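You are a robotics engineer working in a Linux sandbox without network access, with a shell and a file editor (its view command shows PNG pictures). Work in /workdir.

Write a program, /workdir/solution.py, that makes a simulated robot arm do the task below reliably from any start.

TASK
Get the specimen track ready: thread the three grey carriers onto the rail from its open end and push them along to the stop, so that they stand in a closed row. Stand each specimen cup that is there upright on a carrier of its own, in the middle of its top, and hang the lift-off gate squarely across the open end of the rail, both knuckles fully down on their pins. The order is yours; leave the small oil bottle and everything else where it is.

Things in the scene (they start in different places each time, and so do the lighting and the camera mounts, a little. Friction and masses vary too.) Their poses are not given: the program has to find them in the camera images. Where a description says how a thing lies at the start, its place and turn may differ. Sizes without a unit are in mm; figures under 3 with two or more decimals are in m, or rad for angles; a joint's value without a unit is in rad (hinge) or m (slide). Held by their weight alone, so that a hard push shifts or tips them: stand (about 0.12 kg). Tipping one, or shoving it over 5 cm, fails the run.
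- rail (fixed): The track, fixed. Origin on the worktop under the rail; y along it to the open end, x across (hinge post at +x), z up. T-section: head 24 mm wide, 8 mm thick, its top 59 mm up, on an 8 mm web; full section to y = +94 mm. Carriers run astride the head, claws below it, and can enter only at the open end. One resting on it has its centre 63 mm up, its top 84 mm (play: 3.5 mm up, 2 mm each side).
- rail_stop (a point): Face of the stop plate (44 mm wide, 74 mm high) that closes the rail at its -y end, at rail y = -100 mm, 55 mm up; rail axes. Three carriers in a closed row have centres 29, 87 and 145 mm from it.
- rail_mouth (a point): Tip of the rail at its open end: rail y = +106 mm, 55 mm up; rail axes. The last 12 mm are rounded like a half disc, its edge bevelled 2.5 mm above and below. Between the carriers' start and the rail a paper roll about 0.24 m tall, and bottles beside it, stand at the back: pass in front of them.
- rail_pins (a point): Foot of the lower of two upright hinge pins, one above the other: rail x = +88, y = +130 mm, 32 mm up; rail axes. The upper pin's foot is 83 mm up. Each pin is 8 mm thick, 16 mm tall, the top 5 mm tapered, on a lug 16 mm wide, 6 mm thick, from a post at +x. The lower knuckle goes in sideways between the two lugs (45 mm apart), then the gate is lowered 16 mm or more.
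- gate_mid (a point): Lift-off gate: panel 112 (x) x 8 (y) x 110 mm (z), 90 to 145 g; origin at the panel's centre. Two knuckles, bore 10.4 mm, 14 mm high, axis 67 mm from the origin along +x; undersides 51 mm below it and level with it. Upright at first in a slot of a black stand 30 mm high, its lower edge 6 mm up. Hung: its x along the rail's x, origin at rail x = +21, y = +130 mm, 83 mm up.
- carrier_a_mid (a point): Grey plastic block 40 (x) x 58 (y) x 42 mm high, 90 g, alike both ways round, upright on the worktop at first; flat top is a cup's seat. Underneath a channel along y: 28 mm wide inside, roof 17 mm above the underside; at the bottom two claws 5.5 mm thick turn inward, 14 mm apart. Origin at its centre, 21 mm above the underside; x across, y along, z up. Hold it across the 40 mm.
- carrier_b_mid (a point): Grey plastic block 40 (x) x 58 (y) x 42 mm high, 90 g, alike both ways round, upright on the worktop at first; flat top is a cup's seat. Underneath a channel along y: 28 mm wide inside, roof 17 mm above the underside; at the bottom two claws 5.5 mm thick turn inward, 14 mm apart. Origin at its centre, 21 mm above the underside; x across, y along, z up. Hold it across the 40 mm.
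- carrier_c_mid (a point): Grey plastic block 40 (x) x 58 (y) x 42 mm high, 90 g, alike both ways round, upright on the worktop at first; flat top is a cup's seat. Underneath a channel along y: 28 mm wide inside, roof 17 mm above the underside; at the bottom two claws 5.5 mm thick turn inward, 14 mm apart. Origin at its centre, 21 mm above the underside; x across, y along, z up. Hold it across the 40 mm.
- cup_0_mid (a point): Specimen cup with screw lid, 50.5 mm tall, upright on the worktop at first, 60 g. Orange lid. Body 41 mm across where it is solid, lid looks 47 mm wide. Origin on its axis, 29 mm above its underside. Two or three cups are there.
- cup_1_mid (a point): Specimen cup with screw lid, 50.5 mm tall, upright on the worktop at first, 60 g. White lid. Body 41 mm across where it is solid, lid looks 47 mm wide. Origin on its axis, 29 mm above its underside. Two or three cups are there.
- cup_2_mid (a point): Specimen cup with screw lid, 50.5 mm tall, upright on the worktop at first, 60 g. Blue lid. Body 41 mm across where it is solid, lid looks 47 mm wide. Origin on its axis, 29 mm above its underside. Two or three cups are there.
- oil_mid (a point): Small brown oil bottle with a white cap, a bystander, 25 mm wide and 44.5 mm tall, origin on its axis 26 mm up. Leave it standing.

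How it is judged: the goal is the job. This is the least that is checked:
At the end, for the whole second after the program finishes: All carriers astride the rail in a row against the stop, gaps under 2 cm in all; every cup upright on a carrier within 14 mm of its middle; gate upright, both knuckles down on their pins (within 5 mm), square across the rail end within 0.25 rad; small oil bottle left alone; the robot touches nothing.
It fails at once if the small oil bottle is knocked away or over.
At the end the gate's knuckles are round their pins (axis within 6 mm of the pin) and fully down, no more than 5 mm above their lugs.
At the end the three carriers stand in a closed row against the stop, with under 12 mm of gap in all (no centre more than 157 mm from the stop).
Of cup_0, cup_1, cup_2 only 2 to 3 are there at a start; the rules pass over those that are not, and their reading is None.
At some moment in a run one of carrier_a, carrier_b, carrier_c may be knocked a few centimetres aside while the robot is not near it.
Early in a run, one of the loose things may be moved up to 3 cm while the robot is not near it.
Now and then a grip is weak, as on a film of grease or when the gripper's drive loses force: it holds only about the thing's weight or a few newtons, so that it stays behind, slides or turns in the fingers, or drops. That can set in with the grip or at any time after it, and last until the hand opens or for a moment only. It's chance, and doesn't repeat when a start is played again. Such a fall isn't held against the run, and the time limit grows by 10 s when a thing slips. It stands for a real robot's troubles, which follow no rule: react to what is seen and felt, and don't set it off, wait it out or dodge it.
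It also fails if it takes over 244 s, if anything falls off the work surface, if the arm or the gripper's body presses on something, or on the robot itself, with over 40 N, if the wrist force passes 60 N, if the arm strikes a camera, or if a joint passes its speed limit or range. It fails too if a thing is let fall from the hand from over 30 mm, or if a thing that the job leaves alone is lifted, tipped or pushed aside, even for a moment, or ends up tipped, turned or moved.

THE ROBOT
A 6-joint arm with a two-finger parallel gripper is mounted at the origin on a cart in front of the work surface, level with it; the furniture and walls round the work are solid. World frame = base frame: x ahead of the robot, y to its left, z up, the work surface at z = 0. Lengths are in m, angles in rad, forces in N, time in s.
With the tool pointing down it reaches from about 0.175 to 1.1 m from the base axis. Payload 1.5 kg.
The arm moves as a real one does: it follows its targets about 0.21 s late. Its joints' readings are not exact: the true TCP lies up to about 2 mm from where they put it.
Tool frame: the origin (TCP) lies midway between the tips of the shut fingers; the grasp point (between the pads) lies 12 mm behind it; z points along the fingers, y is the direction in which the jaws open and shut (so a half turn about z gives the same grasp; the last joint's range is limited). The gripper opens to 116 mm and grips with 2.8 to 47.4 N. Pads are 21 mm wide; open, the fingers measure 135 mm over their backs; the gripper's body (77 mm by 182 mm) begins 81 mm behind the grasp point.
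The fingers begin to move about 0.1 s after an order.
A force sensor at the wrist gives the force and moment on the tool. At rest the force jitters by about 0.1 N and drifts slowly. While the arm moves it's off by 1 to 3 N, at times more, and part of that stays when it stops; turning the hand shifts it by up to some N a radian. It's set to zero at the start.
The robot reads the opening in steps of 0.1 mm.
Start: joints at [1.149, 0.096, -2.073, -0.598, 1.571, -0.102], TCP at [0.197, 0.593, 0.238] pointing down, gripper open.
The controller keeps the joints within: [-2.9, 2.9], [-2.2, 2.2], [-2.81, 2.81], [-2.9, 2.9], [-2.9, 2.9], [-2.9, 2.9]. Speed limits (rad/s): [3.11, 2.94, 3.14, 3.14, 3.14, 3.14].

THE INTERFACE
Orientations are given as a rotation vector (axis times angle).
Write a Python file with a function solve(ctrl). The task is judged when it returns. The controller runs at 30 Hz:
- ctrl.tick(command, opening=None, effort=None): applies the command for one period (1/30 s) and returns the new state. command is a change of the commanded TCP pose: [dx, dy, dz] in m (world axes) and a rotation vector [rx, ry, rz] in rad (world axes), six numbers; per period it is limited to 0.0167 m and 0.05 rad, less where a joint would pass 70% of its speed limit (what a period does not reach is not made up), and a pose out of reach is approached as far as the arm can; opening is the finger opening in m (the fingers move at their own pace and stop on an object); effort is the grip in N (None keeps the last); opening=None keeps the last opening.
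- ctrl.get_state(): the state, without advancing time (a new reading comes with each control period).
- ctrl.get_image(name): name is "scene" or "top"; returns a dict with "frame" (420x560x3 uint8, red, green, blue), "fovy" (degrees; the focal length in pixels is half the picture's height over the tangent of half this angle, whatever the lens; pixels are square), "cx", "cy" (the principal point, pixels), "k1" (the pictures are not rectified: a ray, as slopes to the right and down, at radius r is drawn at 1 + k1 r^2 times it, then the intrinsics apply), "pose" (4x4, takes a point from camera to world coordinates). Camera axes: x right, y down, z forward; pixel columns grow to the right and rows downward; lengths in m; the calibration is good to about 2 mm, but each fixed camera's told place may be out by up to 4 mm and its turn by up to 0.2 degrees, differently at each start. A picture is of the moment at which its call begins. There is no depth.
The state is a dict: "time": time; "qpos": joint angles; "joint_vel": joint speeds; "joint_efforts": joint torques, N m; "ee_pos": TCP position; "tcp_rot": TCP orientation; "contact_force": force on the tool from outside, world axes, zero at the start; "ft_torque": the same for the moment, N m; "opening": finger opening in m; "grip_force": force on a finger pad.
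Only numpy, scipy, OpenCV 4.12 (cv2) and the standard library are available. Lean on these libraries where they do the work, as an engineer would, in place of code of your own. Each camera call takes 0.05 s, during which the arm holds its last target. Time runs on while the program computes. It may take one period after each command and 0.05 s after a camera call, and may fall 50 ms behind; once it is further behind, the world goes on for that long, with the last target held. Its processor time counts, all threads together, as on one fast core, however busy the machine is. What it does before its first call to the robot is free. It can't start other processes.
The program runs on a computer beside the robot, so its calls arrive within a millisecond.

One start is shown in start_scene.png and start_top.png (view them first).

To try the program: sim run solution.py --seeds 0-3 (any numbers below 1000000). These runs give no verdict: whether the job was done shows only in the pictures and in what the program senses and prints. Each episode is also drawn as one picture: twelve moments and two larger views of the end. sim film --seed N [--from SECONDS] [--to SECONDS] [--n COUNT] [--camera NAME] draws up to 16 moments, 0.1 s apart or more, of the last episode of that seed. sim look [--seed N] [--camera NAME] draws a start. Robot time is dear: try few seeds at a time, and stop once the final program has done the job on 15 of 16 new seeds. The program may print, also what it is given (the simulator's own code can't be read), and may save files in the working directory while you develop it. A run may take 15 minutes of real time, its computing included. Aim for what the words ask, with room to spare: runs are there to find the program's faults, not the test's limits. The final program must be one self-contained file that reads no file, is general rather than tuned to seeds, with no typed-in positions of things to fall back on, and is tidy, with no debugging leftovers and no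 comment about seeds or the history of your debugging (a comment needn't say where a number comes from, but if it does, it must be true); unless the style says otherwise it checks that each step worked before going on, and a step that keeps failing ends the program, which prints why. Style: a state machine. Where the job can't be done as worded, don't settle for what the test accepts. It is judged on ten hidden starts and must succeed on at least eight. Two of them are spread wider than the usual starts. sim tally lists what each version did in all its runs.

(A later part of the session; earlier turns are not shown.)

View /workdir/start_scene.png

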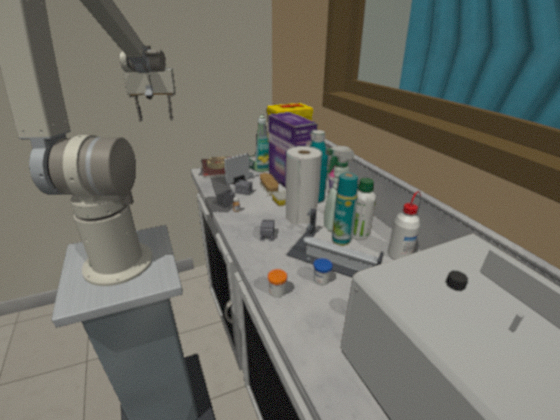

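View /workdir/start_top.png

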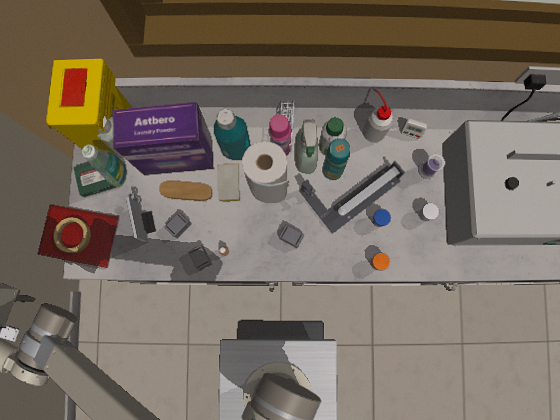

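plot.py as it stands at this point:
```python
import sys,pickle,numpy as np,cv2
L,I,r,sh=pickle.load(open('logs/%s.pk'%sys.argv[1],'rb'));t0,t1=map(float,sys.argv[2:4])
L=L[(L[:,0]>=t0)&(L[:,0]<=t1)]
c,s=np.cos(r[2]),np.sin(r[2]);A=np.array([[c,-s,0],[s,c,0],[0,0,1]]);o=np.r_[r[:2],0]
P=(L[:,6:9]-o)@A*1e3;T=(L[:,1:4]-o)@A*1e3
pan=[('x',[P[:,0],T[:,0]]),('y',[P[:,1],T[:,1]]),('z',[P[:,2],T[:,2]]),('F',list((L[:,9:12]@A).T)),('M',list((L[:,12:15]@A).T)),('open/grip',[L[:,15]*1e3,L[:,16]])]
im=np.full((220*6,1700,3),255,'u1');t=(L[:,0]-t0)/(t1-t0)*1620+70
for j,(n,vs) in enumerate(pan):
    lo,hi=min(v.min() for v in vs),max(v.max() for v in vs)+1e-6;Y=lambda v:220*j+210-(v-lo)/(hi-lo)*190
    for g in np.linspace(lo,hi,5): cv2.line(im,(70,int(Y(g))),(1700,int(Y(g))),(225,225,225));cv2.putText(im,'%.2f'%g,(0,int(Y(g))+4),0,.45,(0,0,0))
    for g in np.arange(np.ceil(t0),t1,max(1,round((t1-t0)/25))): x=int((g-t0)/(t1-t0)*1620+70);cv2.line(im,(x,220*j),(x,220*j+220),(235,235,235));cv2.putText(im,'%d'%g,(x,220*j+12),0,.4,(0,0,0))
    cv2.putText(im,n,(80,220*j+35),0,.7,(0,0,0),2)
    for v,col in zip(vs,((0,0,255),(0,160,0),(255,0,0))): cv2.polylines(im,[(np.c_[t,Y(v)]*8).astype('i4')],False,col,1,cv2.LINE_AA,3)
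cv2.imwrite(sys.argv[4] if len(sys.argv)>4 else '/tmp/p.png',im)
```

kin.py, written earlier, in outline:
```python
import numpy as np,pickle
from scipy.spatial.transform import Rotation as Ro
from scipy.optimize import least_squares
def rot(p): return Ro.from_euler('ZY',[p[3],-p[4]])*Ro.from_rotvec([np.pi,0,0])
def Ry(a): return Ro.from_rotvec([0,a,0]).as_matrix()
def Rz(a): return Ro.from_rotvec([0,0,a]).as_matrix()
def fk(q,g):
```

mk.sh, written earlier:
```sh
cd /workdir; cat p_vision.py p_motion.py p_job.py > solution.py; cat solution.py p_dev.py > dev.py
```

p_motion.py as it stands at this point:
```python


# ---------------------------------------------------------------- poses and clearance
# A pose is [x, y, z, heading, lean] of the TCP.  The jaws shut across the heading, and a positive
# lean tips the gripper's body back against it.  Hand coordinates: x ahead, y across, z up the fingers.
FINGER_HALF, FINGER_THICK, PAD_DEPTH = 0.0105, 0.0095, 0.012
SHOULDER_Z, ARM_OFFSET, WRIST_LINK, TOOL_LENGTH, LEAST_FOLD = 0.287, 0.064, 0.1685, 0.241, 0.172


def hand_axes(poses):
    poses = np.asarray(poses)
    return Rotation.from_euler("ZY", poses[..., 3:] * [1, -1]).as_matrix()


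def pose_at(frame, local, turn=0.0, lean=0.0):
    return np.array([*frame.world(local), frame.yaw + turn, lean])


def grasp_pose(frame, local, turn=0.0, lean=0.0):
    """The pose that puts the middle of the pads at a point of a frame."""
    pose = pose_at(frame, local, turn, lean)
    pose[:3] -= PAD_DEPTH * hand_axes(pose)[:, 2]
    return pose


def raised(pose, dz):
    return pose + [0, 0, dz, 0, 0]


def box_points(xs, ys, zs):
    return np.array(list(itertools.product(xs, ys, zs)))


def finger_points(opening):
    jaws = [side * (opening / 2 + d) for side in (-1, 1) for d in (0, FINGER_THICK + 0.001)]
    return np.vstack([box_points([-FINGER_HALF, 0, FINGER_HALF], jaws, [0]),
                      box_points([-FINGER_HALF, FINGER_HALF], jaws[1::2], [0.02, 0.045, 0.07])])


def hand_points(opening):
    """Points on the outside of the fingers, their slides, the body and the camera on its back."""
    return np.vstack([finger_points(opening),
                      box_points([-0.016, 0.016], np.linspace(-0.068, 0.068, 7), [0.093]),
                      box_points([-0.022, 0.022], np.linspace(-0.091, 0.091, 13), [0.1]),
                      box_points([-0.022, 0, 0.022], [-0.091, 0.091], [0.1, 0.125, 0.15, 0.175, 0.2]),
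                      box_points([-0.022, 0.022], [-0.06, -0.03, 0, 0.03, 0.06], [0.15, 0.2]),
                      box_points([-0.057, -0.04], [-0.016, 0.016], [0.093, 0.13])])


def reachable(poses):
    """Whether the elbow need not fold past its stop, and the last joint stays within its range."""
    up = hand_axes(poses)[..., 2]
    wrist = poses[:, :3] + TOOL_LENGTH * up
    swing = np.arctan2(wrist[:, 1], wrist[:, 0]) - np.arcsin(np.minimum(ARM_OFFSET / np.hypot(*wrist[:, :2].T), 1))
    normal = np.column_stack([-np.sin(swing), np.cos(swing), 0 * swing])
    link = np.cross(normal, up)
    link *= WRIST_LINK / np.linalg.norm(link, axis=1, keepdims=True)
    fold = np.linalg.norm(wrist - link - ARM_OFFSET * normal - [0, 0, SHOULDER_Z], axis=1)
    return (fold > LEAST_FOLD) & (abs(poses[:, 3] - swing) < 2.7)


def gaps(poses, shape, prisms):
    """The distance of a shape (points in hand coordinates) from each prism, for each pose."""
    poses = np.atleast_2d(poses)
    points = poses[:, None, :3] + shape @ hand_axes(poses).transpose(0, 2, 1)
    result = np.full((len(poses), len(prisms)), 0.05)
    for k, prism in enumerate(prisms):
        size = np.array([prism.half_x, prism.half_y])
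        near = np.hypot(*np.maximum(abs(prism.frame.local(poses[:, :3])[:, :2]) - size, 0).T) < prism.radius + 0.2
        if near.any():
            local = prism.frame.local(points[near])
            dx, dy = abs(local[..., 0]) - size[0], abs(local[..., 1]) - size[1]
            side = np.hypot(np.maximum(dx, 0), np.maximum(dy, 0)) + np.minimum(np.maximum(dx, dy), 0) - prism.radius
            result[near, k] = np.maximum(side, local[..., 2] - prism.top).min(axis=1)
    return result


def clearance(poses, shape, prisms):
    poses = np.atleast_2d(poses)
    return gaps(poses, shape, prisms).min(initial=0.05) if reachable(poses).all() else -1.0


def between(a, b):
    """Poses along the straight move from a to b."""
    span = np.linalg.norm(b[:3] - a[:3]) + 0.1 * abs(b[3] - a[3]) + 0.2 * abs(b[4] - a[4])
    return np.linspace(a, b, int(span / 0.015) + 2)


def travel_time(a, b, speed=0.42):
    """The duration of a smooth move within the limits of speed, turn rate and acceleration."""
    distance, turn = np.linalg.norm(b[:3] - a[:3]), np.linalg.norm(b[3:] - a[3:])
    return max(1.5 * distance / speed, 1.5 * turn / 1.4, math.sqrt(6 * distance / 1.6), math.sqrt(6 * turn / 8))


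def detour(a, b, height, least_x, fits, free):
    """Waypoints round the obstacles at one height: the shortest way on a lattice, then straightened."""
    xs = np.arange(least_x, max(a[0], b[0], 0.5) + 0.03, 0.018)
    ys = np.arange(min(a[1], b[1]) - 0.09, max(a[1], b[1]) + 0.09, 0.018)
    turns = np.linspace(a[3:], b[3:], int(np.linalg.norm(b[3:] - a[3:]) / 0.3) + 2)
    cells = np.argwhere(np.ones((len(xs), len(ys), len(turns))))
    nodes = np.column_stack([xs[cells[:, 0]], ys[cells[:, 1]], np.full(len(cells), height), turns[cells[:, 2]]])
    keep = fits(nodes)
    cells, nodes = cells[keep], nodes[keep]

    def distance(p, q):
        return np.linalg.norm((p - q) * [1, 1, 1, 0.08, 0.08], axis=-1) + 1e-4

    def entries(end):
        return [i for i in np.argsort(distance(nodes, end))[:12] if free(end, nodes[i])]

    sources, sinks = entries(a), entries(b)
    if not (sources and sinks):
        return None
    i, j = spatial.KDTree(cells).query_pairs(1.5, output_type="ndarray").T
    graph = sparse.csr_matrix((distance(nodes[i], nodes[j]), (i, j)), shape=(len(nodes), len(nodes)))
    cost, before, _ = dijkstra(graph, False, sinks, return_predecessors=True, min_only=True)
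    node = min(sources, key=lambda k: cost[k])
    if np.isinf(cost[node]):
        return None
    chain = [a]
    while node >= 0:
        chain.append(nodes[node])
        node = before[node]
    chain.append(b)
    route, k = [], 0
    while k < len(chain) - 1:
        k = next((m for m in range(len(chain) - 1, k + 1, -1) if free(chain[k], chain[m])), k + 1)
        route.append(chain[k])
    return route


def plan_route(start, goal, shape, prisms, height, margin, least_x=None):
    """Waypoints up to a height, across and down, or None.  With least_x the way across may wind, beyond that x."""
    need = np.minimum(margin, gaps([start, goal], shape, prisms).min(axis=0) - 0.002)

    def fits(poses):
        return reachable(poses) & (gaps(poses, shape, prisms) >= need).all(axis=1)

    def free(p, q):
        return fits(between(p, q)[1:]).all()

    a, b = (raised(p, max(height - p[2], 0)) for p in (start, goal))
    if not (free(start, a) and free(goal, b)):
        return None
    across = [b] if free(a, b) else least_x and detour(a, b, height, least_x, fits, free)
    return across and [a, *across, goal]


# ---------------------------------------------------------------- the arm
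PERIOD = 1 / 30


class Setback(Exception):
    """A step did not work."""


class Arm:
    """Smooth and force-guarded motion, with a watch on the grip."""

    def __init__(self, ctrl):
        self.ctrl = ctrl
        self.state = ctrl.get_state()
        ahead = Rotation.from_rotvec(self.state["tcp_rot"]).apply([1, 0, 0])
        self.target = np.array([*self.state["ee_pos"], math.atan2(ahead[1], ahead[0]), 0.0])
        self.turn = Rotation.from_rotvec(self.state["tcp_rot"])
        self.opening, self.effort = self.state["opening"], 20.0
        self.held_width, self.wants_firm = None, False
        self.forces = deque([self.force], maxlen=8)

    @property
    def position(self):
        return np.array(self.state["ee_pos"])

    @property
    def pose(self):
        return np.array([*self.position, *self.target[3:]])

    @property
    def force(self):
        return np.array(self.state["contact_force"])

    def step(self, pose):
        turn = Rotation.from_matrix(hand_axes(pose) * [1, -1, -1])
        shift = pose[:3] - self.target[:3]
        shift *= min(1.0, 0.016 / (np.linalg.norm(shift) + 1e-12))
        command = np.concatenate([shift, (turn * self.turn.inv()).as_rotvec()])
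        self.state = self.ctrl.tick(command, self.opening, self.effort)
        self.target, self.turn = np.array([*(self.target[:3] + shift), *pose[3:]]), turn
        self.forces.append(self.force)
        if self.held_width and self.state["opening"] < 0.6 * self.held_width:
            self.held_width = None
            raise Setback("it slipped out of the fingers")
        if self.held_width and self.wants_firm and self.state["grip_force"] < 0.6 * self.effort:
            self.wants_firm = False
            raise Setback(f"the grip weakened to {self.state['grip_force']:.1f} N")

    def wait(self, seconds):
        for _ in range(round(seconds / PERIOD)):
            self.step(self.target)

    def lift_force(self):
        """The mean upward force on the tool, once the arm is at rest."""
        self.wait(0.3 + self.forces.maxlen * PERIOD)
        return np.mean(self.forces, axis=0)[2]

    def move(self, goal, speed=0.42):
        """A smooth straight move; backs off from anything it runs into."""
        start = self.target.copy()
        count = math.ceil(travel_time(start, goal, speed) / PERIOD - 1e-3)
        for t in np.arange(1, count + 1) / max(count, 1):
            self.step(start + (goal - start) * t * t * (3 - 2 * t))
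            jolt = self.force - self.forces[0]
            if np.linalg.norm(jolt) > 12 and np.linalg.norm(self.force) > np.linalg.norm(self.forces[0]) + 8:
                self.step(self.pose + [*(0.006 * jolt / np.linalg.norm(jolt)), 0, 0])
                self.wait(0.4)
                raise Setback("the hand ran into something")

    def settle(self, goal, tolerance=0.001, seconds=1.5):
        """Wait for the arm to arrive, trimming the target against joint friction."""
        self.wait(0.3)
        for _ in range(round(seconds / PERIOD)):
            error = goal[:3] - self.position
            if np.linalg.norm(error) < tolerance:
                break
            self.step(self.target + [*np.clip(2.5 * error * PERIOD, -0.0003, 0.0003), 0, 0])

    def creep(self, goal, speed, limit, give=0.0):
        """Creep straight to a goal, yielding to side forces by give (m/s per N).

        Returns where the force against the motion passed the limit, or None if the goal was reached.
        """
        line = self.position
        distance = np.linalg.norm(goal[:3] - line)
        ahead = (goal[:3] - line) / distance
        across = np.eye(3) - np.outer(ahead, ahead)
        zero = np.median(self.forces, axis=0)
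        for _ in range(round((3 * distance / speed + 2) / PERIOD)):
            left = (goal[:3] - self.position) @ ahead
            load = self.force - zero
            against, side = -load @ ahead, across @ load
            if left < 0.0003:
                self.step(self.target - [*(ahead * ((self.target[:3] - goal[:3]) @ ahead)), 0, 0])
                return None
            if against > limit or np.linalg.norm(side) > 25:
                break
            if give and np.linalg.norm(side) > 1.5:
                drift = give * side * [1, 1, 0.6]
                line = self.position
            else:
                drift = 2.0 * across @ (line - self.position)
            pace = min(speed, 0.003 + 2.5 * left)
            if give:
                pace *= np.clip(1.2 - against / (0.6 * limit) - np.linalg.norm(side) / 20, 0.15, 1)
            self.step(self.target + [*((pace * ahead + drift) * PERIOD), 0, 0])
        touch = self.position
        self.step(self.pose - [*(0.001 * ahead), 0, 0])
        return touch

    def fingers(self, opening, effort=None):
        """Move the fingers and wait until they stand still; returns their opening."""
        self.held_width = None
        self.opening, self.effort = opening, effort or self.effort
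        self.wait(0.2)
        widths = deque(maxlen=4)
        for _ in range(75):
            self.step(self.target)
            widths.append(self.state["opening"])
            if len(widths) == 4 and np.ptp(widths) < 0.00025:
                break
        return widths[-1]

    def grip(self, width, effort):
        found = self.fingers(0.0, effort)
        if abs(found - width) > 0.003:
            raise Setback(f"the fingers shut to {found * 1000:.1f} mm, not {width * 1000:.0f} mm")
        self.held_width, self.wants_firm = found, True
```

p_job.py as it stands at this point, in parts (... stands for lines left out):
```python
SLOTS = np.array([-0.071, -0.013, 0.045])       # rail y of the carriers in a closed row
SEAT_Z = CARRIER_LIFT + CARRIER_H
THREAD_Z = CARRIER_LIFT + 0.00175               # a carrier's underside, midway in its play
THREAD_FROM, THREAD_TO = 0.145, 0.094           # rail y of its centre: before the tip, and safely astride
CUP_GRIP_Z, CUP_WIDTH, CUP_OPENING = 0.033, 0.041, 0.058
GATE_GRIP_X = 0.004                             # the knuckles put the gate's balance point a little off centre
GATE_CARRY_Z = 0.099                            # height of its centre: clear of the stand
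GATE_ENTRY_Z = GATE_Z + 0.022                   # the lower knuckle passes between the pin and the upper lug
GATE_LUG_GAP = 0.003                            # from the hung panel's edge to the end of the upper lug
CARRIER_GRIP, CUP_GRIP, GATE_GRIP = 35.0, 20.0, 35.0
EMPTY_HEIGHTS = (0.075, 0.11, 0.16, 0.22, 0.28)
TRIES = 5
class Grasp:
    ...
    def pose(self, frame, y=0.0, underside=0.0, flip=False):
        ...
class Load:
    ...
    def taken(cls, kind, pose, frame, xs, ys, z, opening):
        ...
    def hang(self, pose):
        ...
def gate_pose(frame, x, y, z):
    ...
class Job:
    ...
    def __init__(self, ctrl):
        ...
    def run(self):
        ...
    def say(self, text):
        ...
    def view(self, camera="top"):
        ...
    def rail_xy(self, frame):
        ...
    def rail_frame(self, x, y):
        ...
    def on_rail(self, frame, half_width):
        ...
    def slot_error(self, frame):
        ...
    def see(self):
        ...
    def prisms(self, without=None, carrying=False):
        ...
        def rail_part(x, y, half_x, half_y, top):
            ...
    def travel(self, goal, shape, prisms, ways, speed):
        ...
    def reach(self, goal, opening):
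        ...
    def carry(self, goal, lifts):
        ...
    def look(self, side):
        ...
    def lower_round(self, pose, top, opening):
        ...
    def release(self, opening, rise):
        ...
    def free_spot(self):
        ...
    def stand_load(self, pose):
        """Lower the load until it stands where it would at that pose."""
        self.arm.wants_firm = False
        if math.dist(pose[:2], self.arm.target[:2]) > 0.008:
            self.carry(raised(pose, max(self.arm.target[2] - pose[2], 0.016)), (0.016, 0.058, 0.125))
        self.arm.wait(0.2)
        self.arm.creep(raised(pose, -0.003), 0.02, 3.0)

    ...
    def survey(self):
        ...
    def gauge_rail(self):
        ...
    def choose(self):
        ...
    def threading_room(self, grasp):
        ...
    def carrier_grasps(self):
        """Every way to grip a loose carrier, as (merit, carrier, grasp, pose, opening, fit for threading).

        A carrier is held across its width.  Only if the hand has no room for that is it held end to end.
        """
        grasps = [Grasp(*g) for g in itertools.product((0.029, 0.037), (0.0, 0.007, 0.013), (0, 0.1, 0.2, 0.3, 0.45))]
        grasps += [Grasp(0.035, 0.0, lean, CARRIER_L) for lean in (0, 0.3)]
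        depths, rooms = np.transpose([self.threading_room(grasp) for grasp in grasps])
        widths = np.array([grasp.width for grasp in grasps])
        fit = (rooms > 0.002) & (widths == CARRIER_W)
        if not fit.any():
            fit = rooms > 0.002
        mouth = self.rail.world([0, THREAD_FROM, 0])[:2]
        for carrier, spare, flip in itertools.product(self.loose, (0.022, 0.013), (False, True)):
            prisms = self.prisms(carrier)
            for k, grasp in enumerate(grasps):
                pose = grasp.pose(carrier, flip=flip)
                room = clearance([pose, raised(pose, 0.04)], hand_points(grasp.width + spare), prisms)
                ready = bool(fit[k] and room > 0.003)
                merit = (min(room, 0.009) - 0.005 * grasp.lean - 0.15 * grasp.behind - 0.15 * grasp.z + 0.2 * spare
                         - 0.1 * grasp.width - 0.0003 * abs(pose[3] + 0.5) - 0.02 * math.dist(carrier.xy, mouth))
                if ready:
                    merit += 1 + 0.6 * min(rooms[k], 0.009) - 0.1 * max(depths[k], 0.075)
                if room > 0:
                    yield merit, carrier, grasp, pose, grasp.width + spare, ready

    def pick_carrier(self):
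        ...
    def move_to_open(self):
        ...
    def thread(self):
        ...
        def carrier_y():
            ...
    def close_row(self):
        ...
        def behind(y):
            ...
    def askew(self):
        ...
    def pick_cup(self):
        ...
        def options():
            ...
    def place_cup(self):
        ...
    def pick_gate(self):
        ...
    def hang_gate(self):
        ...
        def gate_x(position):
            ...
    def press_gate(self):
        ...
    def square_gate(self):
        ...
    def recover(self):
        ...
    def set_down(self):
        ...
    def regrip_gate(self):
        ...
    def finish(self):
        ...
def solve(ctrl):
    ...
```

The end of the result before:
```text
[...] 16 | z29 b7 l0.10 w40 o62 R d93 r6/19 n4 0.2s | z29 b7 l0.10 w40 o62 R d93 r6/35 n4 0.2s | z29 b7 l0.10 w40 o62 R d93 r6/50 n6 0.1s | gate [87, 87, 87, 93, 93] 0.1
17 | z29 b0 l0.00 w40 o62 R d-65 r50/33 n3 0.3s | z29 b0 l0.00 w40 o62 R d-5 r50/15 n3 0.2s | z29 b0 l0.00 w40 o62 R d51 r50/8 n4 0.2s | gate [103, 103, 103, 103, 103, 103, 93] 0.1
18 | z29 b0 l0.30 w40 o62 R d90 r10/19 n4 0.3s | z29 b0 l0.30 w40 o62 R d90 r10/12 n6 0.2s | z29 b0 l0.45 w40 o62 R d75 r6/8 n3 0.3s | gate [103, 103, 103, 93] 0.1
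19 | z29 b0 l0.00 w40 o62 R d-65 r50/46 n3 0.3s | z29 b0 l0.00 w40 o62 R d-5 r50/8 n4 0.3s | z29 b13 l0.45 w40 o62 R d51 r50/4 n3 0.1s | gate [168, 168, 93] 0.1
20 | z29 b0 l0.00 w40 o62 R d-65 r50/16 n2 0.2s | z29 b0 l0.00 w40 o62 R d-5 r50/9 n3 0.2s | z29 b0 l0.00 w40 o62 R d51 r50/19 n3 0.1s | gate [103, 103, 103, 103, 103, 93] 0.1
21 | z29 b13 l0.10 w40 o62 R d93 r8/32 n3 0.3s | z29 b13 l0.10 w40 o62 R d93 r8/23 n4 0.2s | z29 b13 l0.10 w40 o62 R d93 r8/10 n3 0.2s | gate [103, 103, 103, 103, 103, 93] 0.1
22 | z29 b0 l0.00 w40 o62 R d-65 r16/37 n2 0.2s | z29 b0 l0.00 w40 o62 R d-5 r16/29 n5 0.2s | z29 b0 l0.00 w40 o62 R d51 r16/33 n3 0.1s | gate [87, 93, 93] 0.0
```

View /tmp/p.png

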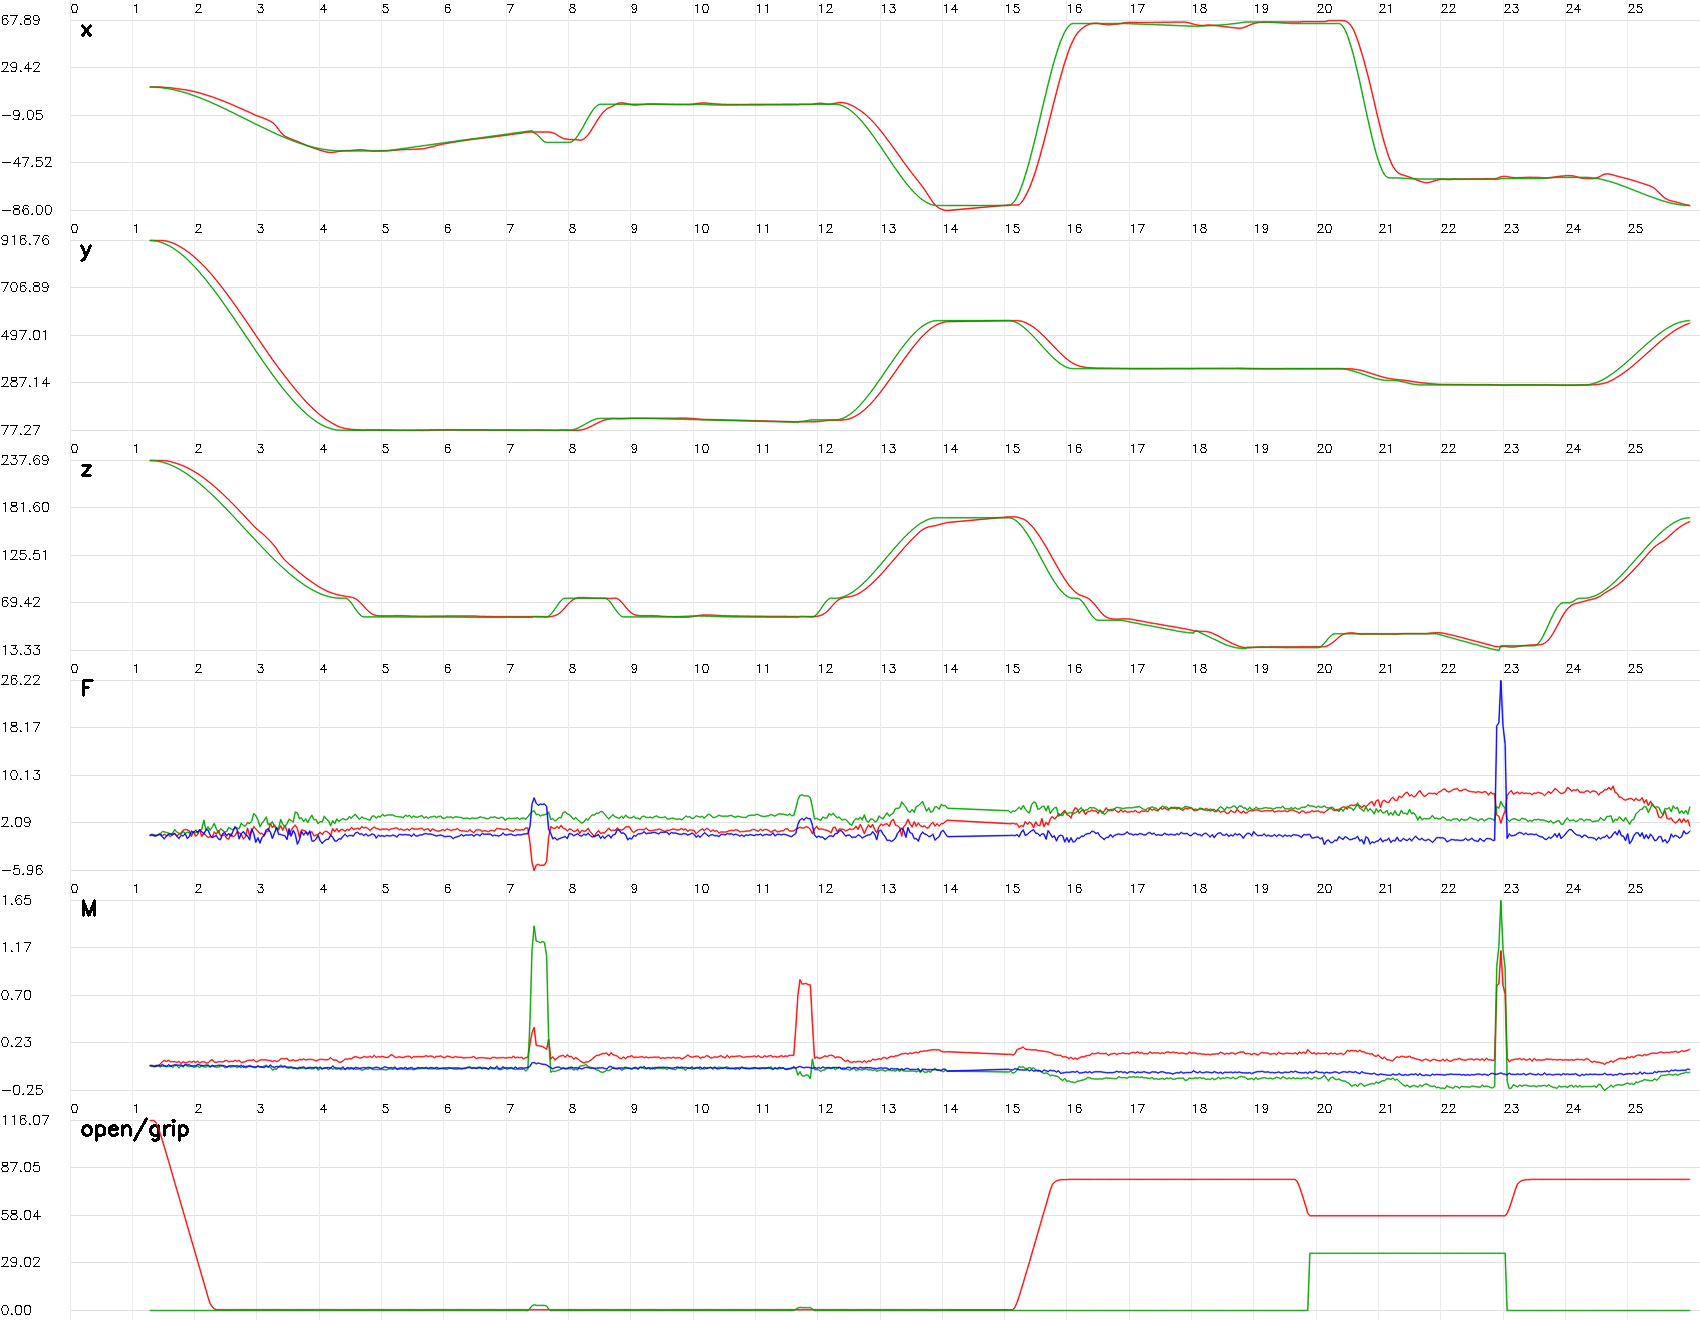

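```bash
cd /workdir; python3 - <<'E'
def rep(a,b):
    global s
    assert s.count(a)==1,(s.count(a),a)
    s=s.replace(a,b)
s=open('p_motion.py').read()
rep('''    turns = np.linspace(a[3:], b[3:], int(np.linalg.norm(b[3:] - a[3:]) / 0.3) + 2)
''','''    low, high = sorted([a[3:], b[3:]], key=lambda turn: turn[0])
    spare = np.outer([0.3, 0.6, 0.9, 1.2], [1, 0])
    turns = np.vstack([low - spare[::-1], np.linspace(low, high, int(math.dist(low, high) / 0.3) + 2), high + spare])
''')
open('p_motion.py','w').write(s)
s=open('p_job.py').read()
rep('''grasps = [Grasp(*g) for g in itertools.product((0.029, 0.037), (0.0, 0.007, 0.013), (0, 0.1, 0.2, 0.3, 0.45))]''','''leans = (0, 0.1, 0.2, 0.3, 0.45, 0.6)
        grasps = [Grasp(*g) for g in itertools.product((0.029, 0.037), (0.0, 0.007, 0.013), leans)]''')
rep("raised(pose, -0.003), 0.02, 3.0","raised(pose, -0.003), 0.016, 3.0")
open('p_job.py','w').write(s)
E
sh mk.sh; python3 t4.py | cut -d'|' -f1,4,5; time sim run dev.py --seeds 4
```

```text
0 | z29 b0 l0.00 w40 o62 R d69 r30/15 n3 0.3s | gate [87, 87, 87, 87, 87, 93, 93] 0.2
1 | z29 b0 l0.30 w40 o62 R d72 r18/39 n4 0.3s | gate [87, 93, 93] 0.1
2 | z29 b0 l0.30 w40 o62 R d81 r16/13 n7 0.3s | gate [87, 87, 87, 87, 93, 93] 0.2
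3 | z29 b0 l0.00 w40 o62 R d51 r50/33 n3 0.3s | gate [87, 87, 93, 93] 0.2
4 | z35 b0 l0.00 w58 o80 - d72 r48/39 n2 0.1s | gate [168, 168, 168, 93] 0.5
5 | z29 b0 l0.00 w40 o62 R d51 r33/50 n3 0.2s | gate [87, 87, 87, 93, 93] 0.2
6 | z29 b0 l0.30 w40 o62 R d75 r21/50 n5 0.2s | gate [87, 87, 93, 93] 0.2
7 | z29 b0 l0.00 w40 o62 R d51 r50/28 n2 0.1s | gate [87, 87, 93, 93] 0.1
8 | z35 b0 l0.00 w58 o80 - d72 r50/15 n2 0.1s | gate [87, 87, 87, 93, 93] 0.2
9 | z29 b0 l0.00 w40 o62 R d51 r43/24 n4 0.3s | gate [87, 87, 87, 93, 93] 0.2
10 | z29 b7 l0.30 w40 o62 R d93 r6/19 n3 0.2s | gate [87, 93, 93] 0.1
11 | z29 b13 l0.60 w40 o62 R d51 r50/6 n3 0.3s | gate [87, 87, 93, 93] 0.2
12 | z29 b0 l0.20 w40 o62 R d72 r11/15 n3 0.2s | gate [87, 87, 87, 93, 93] 0.2
13 | z29 b7 l0.10 w40 o62 R d87 r10/19 n5 0.2s | gate [87, 93, 93] 0.2
14 | z29 b0 l0.00 w40 o62 R d51 r50/26 n3 0.2s | gate [87, 87, 93, 93] 0.2
15 | z29 b13 l0.60 w40 o53 R d51 r50/3 n4 0.3s | gate [87, 87, 93, 93] 0.2
16 | z29 b7 l0.10 w40 o62 R d93 r6/50 n5 0.2s | gate [87, 87, 87, 93, 93] 0.2
17 | z29 b0 l0.00 w40 o62 R d51 r50/8 n4 0.3s | gate [87, 87, 87, 93, 93] 0.2
18 | z29 b0 l0.45 w40 o62 R d75 r6/8 n3 0.4s | gate [87, 87, 93, 93] 0.2
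19 | z29 b0 l0.00 w40 o62 R d51 r50/8 n5 0.2s | gate [168, 168, 93] 0.2
20 | z29 b0 l0.00 w40 o62 R d51 r50/19 n3 0.2s | gate [87, 87, 87, 87, 93, 93] 0.2
21 | z29 b13 l0.10 w40 o62 R d93 r8/10 n3 0.3s | gate [87, 87, 87, 87, 93, 93] 0.2
22 | z29 b0 l0.00 w40 o62 R d51 r16/33 n3 0.2s | gate [87, 93, 93] 0.2
seed 4: ran (209.87 s, 10.83 s of it while the program computed)
  peaks (forces smoothed over 0.04 s; joint_speed as a share of its limit): {'wrist_N': 22.4, 'joint_speed': 0.57}
  printed:
       7.4 s  rail x corrected by 3.2 mm
      11.7 s  rail y corrected by -3.2 mm
      14.1 s  picking up a carrier Grasp(z=0.029, behind=0.007, lean=0.2, width=0.04) 0.062 True (np.float64(0.09399999999999994), np.float64(0.002724166250573437))
      21.4 s  thread: the grip weakened to 5.9 N
      25.7 s  picking up a carrier Grasp(z=0.029, behind=0.007, lean=0.2, width=0.04) 0.062 True (np.float64(0.09399999999999994), np.float64(0.002724166250573437))
      41.8 s  carrier threaded to rail y = 94 mm
      44.7 s  picking up a carrier Grasp(z=0.029, behind=0.007, lean=0.2, width=0.04) 0.062 True (np.float64(0.09399999999999994), np.float64(0.002724166250573437))
      58.8 s  carrier threaded to rail y = 94 mm
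      61.7 s  picking up a carrier Grasp(z=0.035, behind=0.0, lean=0, width=0.058) 0.08 False (np.float64(0.07299999999999993), np.float64(0.04713620032637657))
      73.1 s  picking up a carrier Grasp(z=0.029, behind=0.007, lean=0.2, width=0.04) 0.062 True (np.float64(0.09399999999999994), np.float64(0.002724166250573437))
      86.5 s  carrier threaded to rail y = 94 mm
      96.9 s  row closed, its end +0.4 mm from its place
      98.5 s  picking up the orange cup
     108.7 s  touch [-0.00099907  0.0007739   0.00098168] room 0.021000000000000005
     111.2 s  picking up the white cup
     121.0 s  touch [-0.0007889   0.00087669  0.00101011] room 0.019153244051958698
     124.5 s  picking up the gate
     133.4 s  weight 1.2164239664006933
    slot 0.28223172
     143.9 s  post [0.03295306 0.13000888 0.09317758] x 0.02595306334404022
     150.1 s  down [-0.00286599 -0.00018522  0.00113322]
     150.6 s  hang_gate: the hand ran into something
     167.4 s  post [0.02953472 0.13028291 0.09312977] x 0.02253472239990237
     174.7 s  down [-0.00422478  0.00213567 -0.00320666]
     176.7 s  [1, 0, 0] [-0.00462928  0.00287957 -0.00075225]
     180.4 s  [-1, 0, 0] [-0.00444088  0.00266095 -0.00055218]
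     183.7 s  [0, 1, 0] [-0.00424511  0.00301992 -0.00057188]
     187.1 s  [0, -1, 0] [-0.00445616  0.00238842 -0.00044579]
     194.2 s  gate hung, its top -2.1 mm from its height
     206.5 s  gate hung, its top -2.1 mm from its height
     207.9 s  done: 2 cups within 2.7 mm of the middle, gate -0.03 rad from square
    log 2
seed 4 drawn, picture: /workdir/pics/film_28_4.png
1 run

real	1m51.502s
user	0m0.025s
sys	0m0.004s
```

View /workdir/pics/film_28_4.png

```bash
cd /workdir; python3 plot.py 2 141 152; python3 plot.py 2 166 196 /tmp/q.png
```

View /tmp/p.png

View /tmp/q.png

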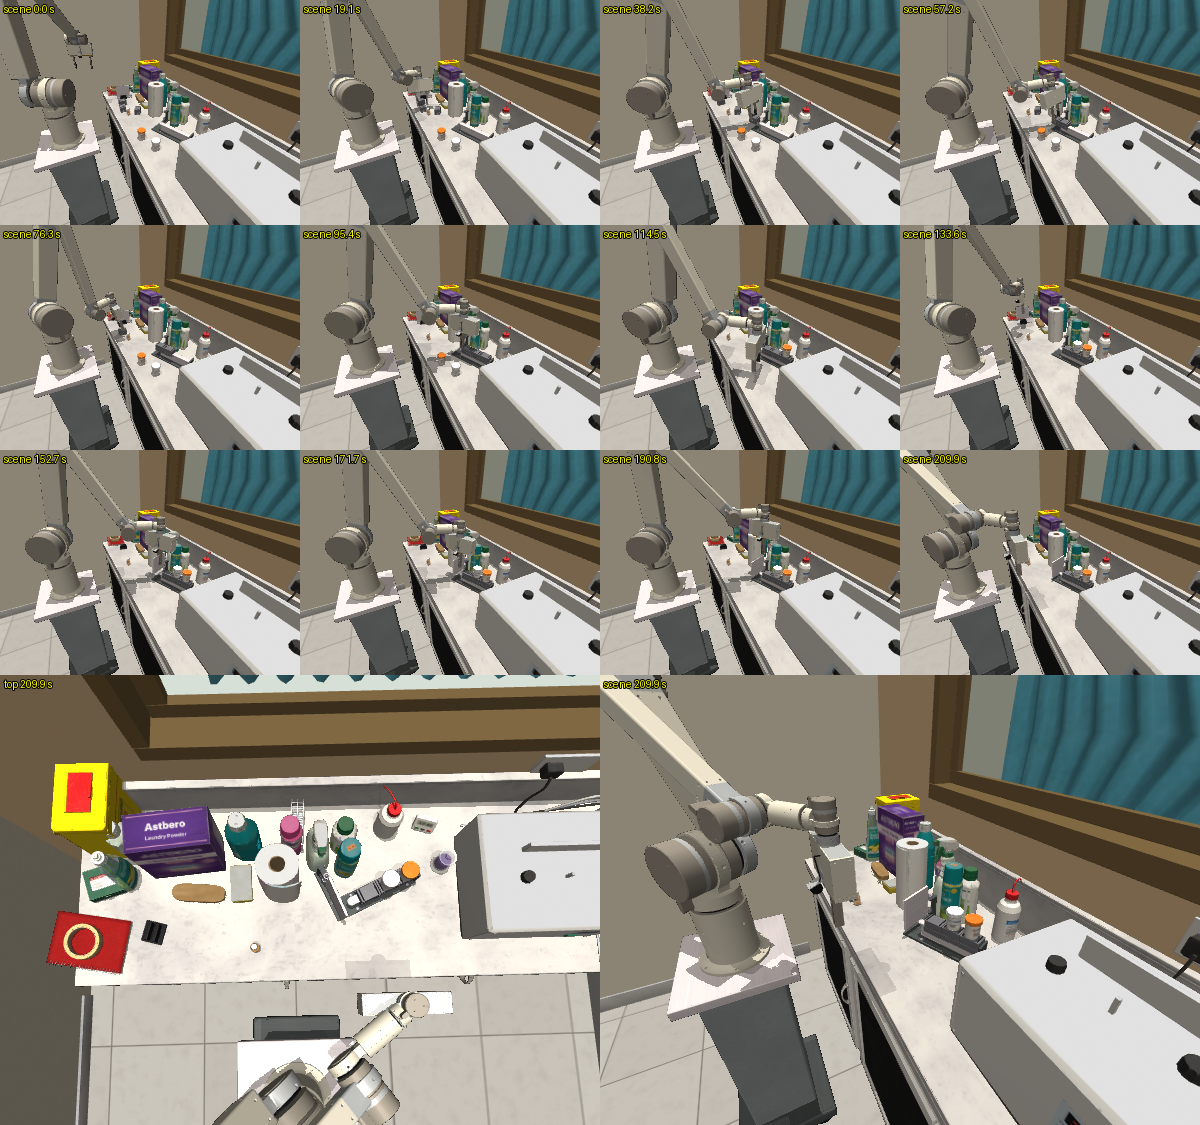

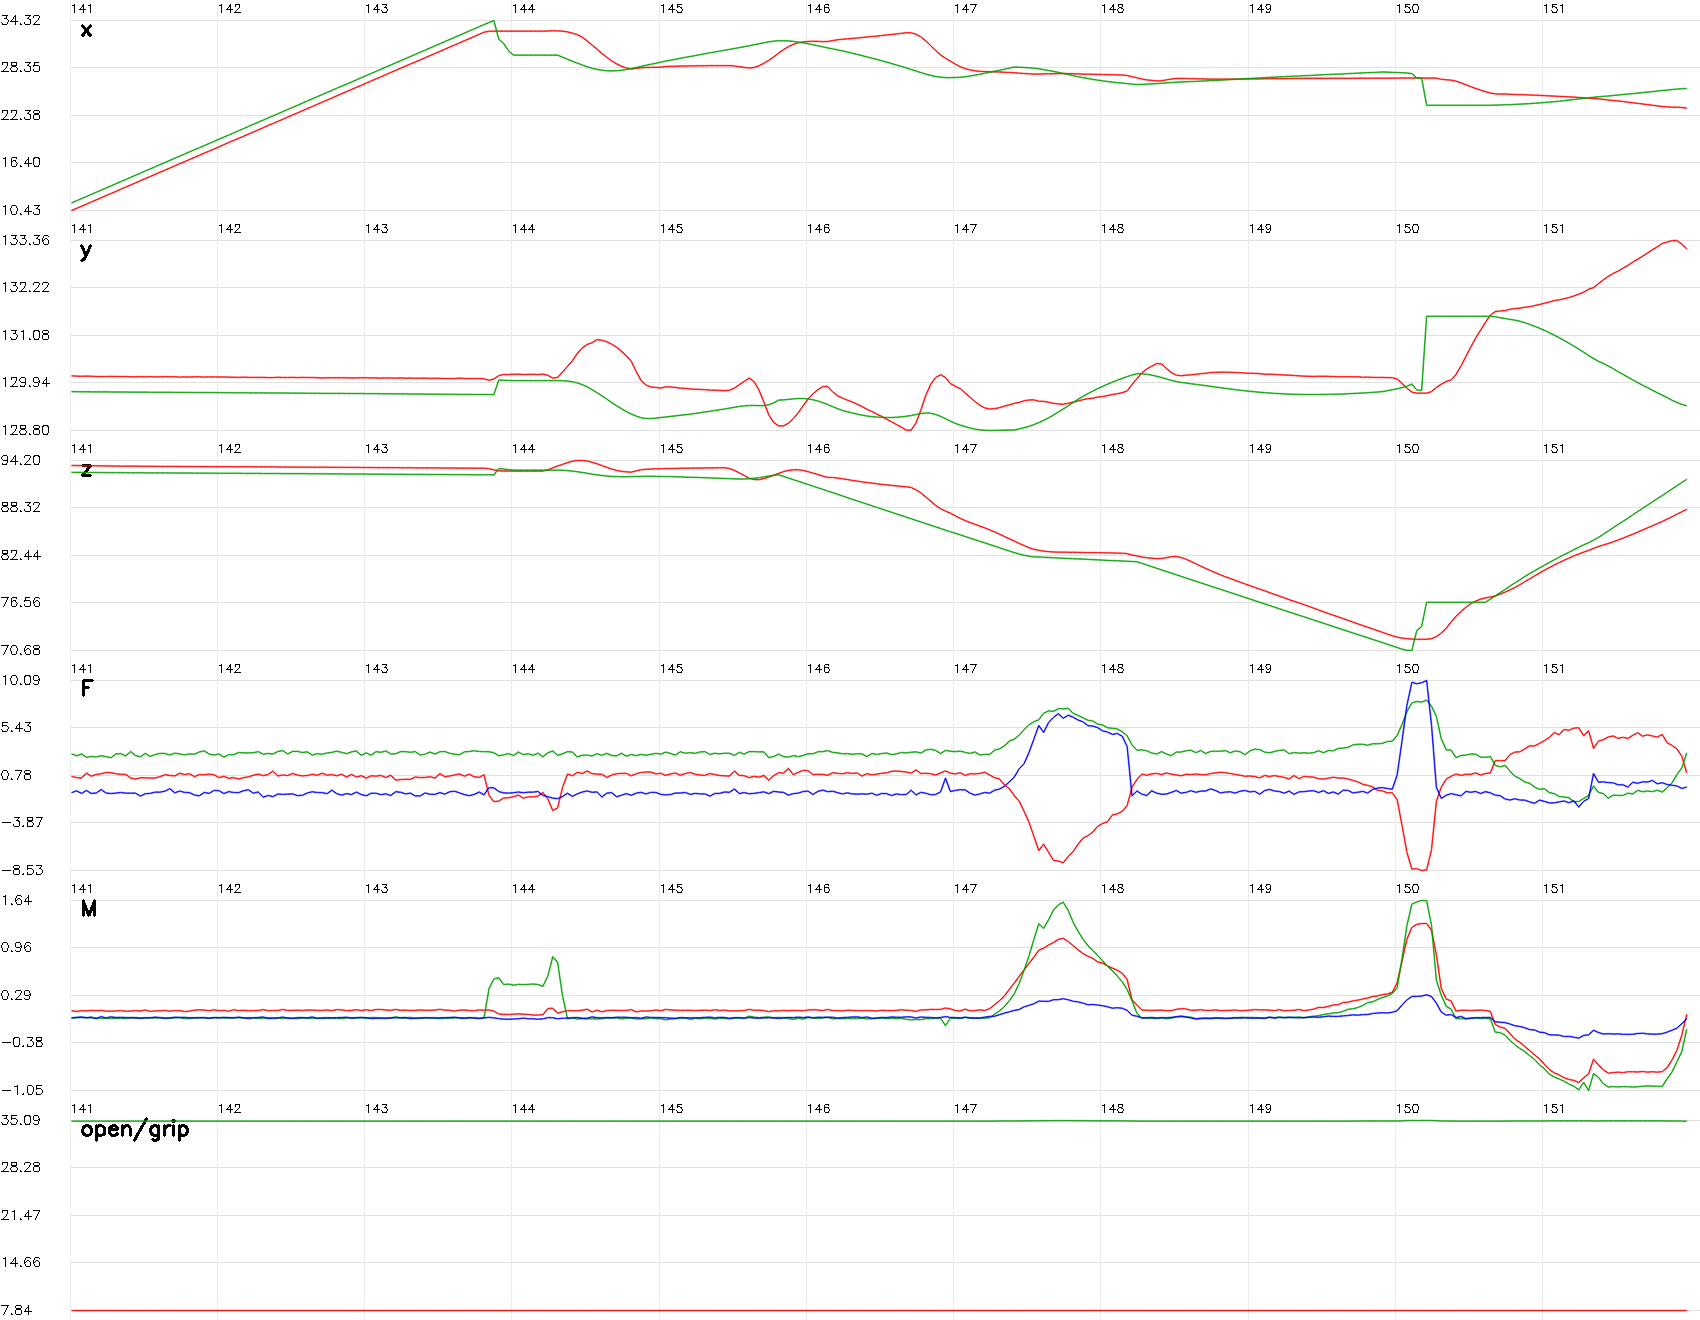

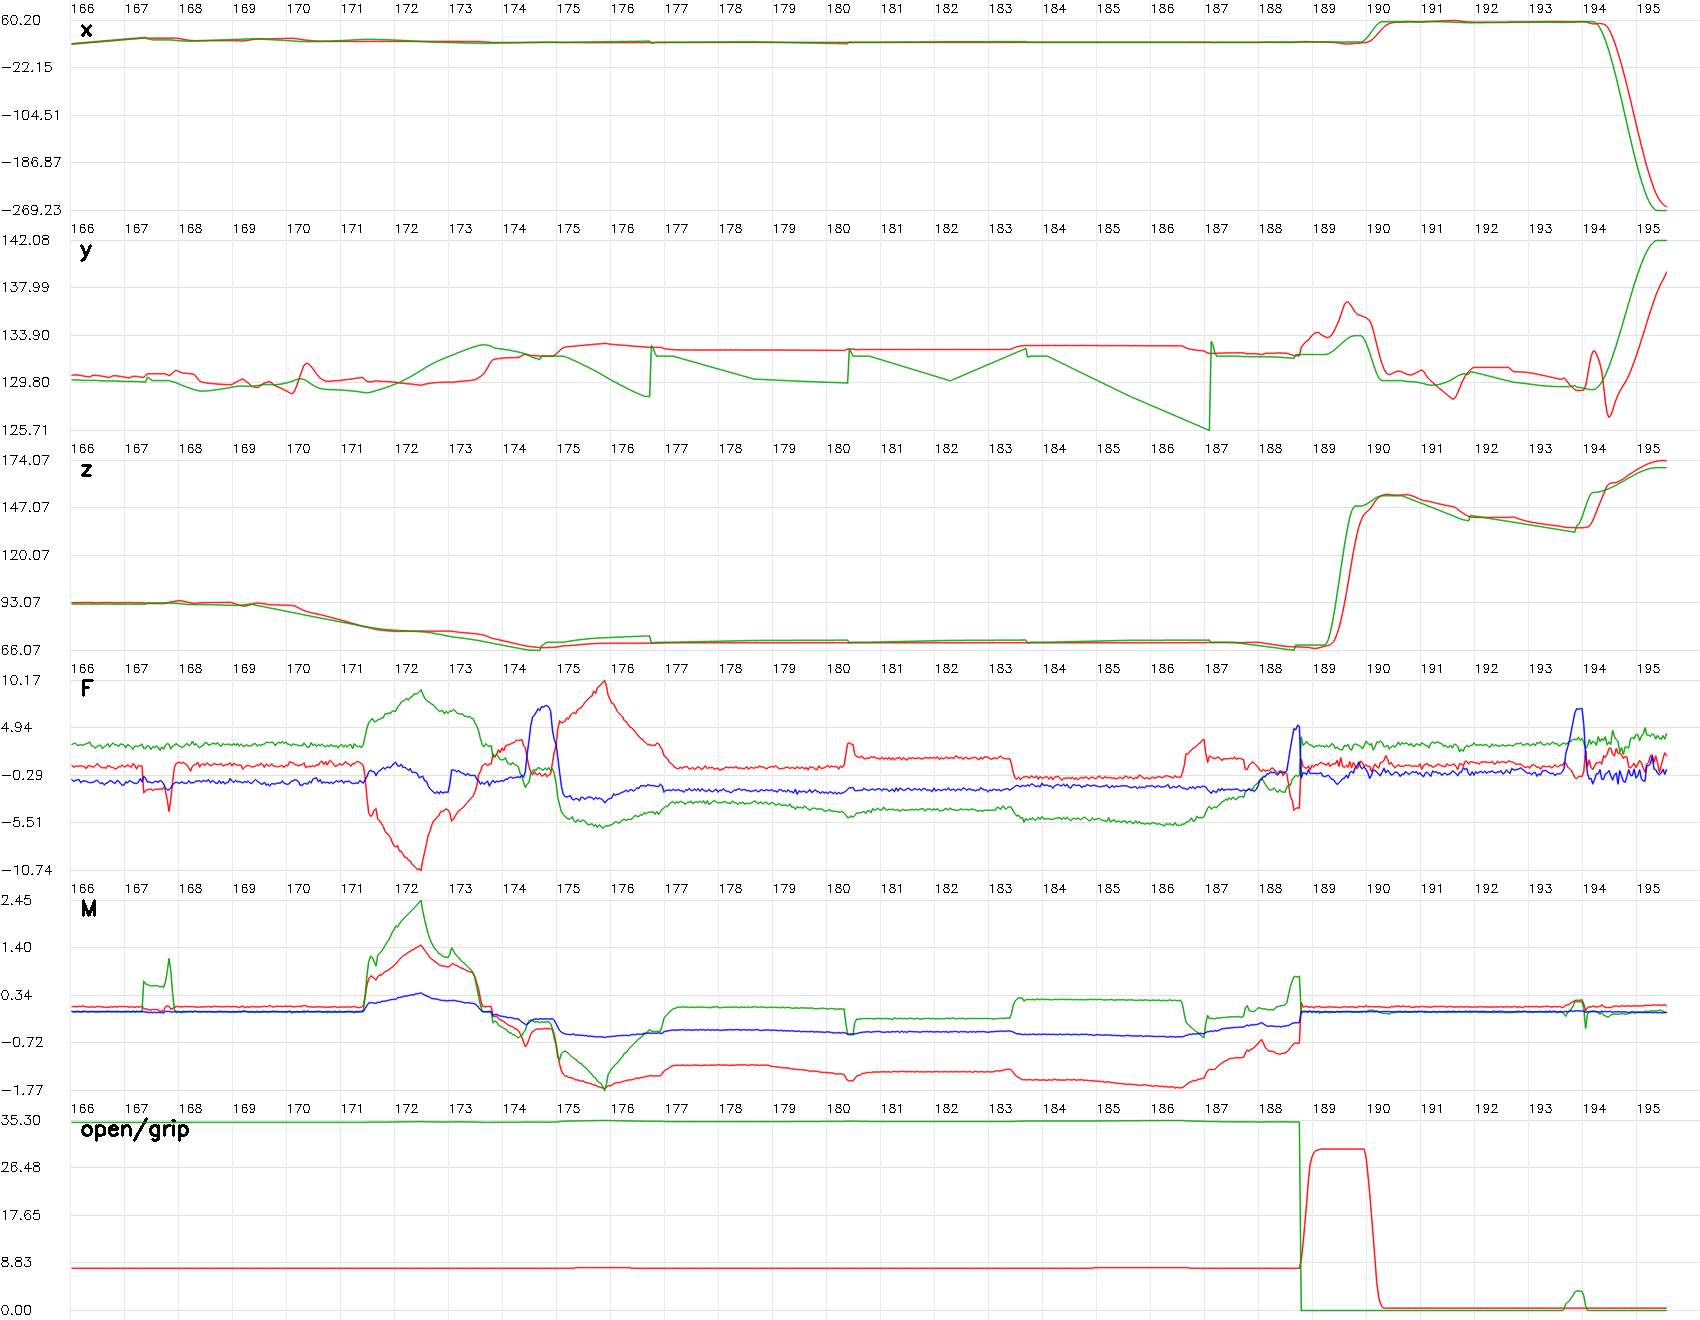

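```bash
cd /workdir; python3 - <<'E'
import pickle,numpy as np
from kin import *
np.set_printoptions(suppress=True,precision=1,linewidth=200)
g=pickle.load(open('q.pk','rb'))[1]
for k,ts in ((0,[5.5,8.6,15.2,20,21,23,25,40,43,59,68,80]),(2,[6.8,11,39,40,41,56.5,58,85,96,108,120,130,141,143,149.2,171])):
    L,I,r,sh=pickle.load(open('logs/%d.pk'%k,'rb'))
    c,s=np.cos(r[2]),np.sin(r[2]);A=np.array([[c,-s,0],[s,c,0],[0,0,1]])
    for t in ts:
        l=L[np.searchsorted(L[:,0],t)];T=np.array([np.interp(l[0]-.2,L[:,0],L[:,j]) for j in range(1,6)]);Rc=rot(T).as_matrix()
        def e(q): p,R=fk(q,g); return np.r_[p-T[:3],Ro.from_matrix(R@Rc.T).as_rotvec()]
        q=least_squares(e,l[17:23],method='lm').x
        print(k,t,(l[6:9]-T[:3])@A*1e3,(l[17:23]-q)*1e3)
E
```

```text
0 5.5 [-1.4 -0.8  0.9] [-3.8 -2.5 -0.4  1.3  1.4  0. ]
0 8.6 [0.7 0.1 0.8] [ 0.7 -1.7 -0.5 -1.   1.4  0. ]
0 15.2 [ 0.9 -0.2 -0.6] [ 0.9  4.1  0.5 -6.5 -0.9  1.2]
0 20 [ 0.4 -0.2  0.8] [ 1.  -1.6  0.4  0.7 -0.7  1.1]
0 21 [ 0.4 -0.3  0.8] [ 1.  -1.6  0.4  0.6 -1.1  1. ]
0 23 [ 0.4 -1.   0.8] [ 0.4 -0.5  1.7  0.9 -1.1  0.4]
0 25 [ 0.4 -1.   0.8] [ 0.4 -0.3  1.7  0.6 -0.7  0.4]
0 40 [ 0.4 -0.2  0.8] [ 1.  -1.6  0.4  0.7 -0.8  1.1]
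0 43 [ 0.4 -1.   0.8] [ 0.4 -0.5  1.7  0.9 -0.8  0.4]
0 59 [0.3 0.  0.2] [ 1.2 -0.9  0.3  1.4 -1.4  0.8]
0 68 [ 0.4 -0.7  0.9] [-0.5 -1.3  1.4  1.8  1.3 -0.7]
0 80 [0.8 0.  0.7] [ 1.5 -0.9 -0.3 -1.5 -0.7  1.6]
2 6.8 [0.7 0.2 0.9] [ 0.7 -1.8 -0.1  0.1  1.1  0.7]
2 11 [0.4 0.1 0.8] [ 0.2 -1.8 -0.2  0.3  1.1  0.2]
2 39 [ 0.5 -0.7  1.1] [ 0.7 -1.7  0.7  0.2 -2.4  1.3]
2 40 [ 0.4 -0.2  0.9] [ 0.9 -1.7  0.5  0.8 -1.4  0.8]
2 41 [0.4 0.1 0.8] [ 1.2 -1.7  0.1  1.  -1.4  1.2]
2 56.5 [ 0.7 -0.6  1.3] [ 0.8 -1.6  0.4 -1.4 -1.7  0.8]
2 58 [0.4 0.1 0.8] [ 1.3 -1.8  0.1  1.  -1.4  1.3]
2 85 [ 0.4 -0.1  0.8] [ 0.9 -1.6  0.4  1.2 -1.4  0.8]
2 96 [0.4 0.1 0.8] [ 0.2 -1.7 -0.2  0.4  1.2  0.2]
2 108 [ 1.2 -1.7  2.2] [ 0.4 -1.   2.6 -1.3 -0.6  0.5]
2 120 [0.7 0.  0.7] [ 1.2 -0.7  0.7  0.6 -0.8  1.4]
2 130 [ 0.5  0.1 -0.4] [ 0.6  1.7  0.6 -2.  -1.5  0.6]
2 141 [0.6 0.4 0.8] [ 0.8 -1.6  0.1  0.4  1.1  0.9]
2 143 [0.6 0.4 0.8] [ 0.8 -1.5  0.1  0.4  1.1  0.8]
2 149.2 [-0.   0.4  0.4] [ 0.  -1.3 -1.  -0.4  1.1 -0. ]
2 171 [-0.6  0.8 -0.2] [-0.  -1.2 -2.  -0.3  0.7 -0.1]
```

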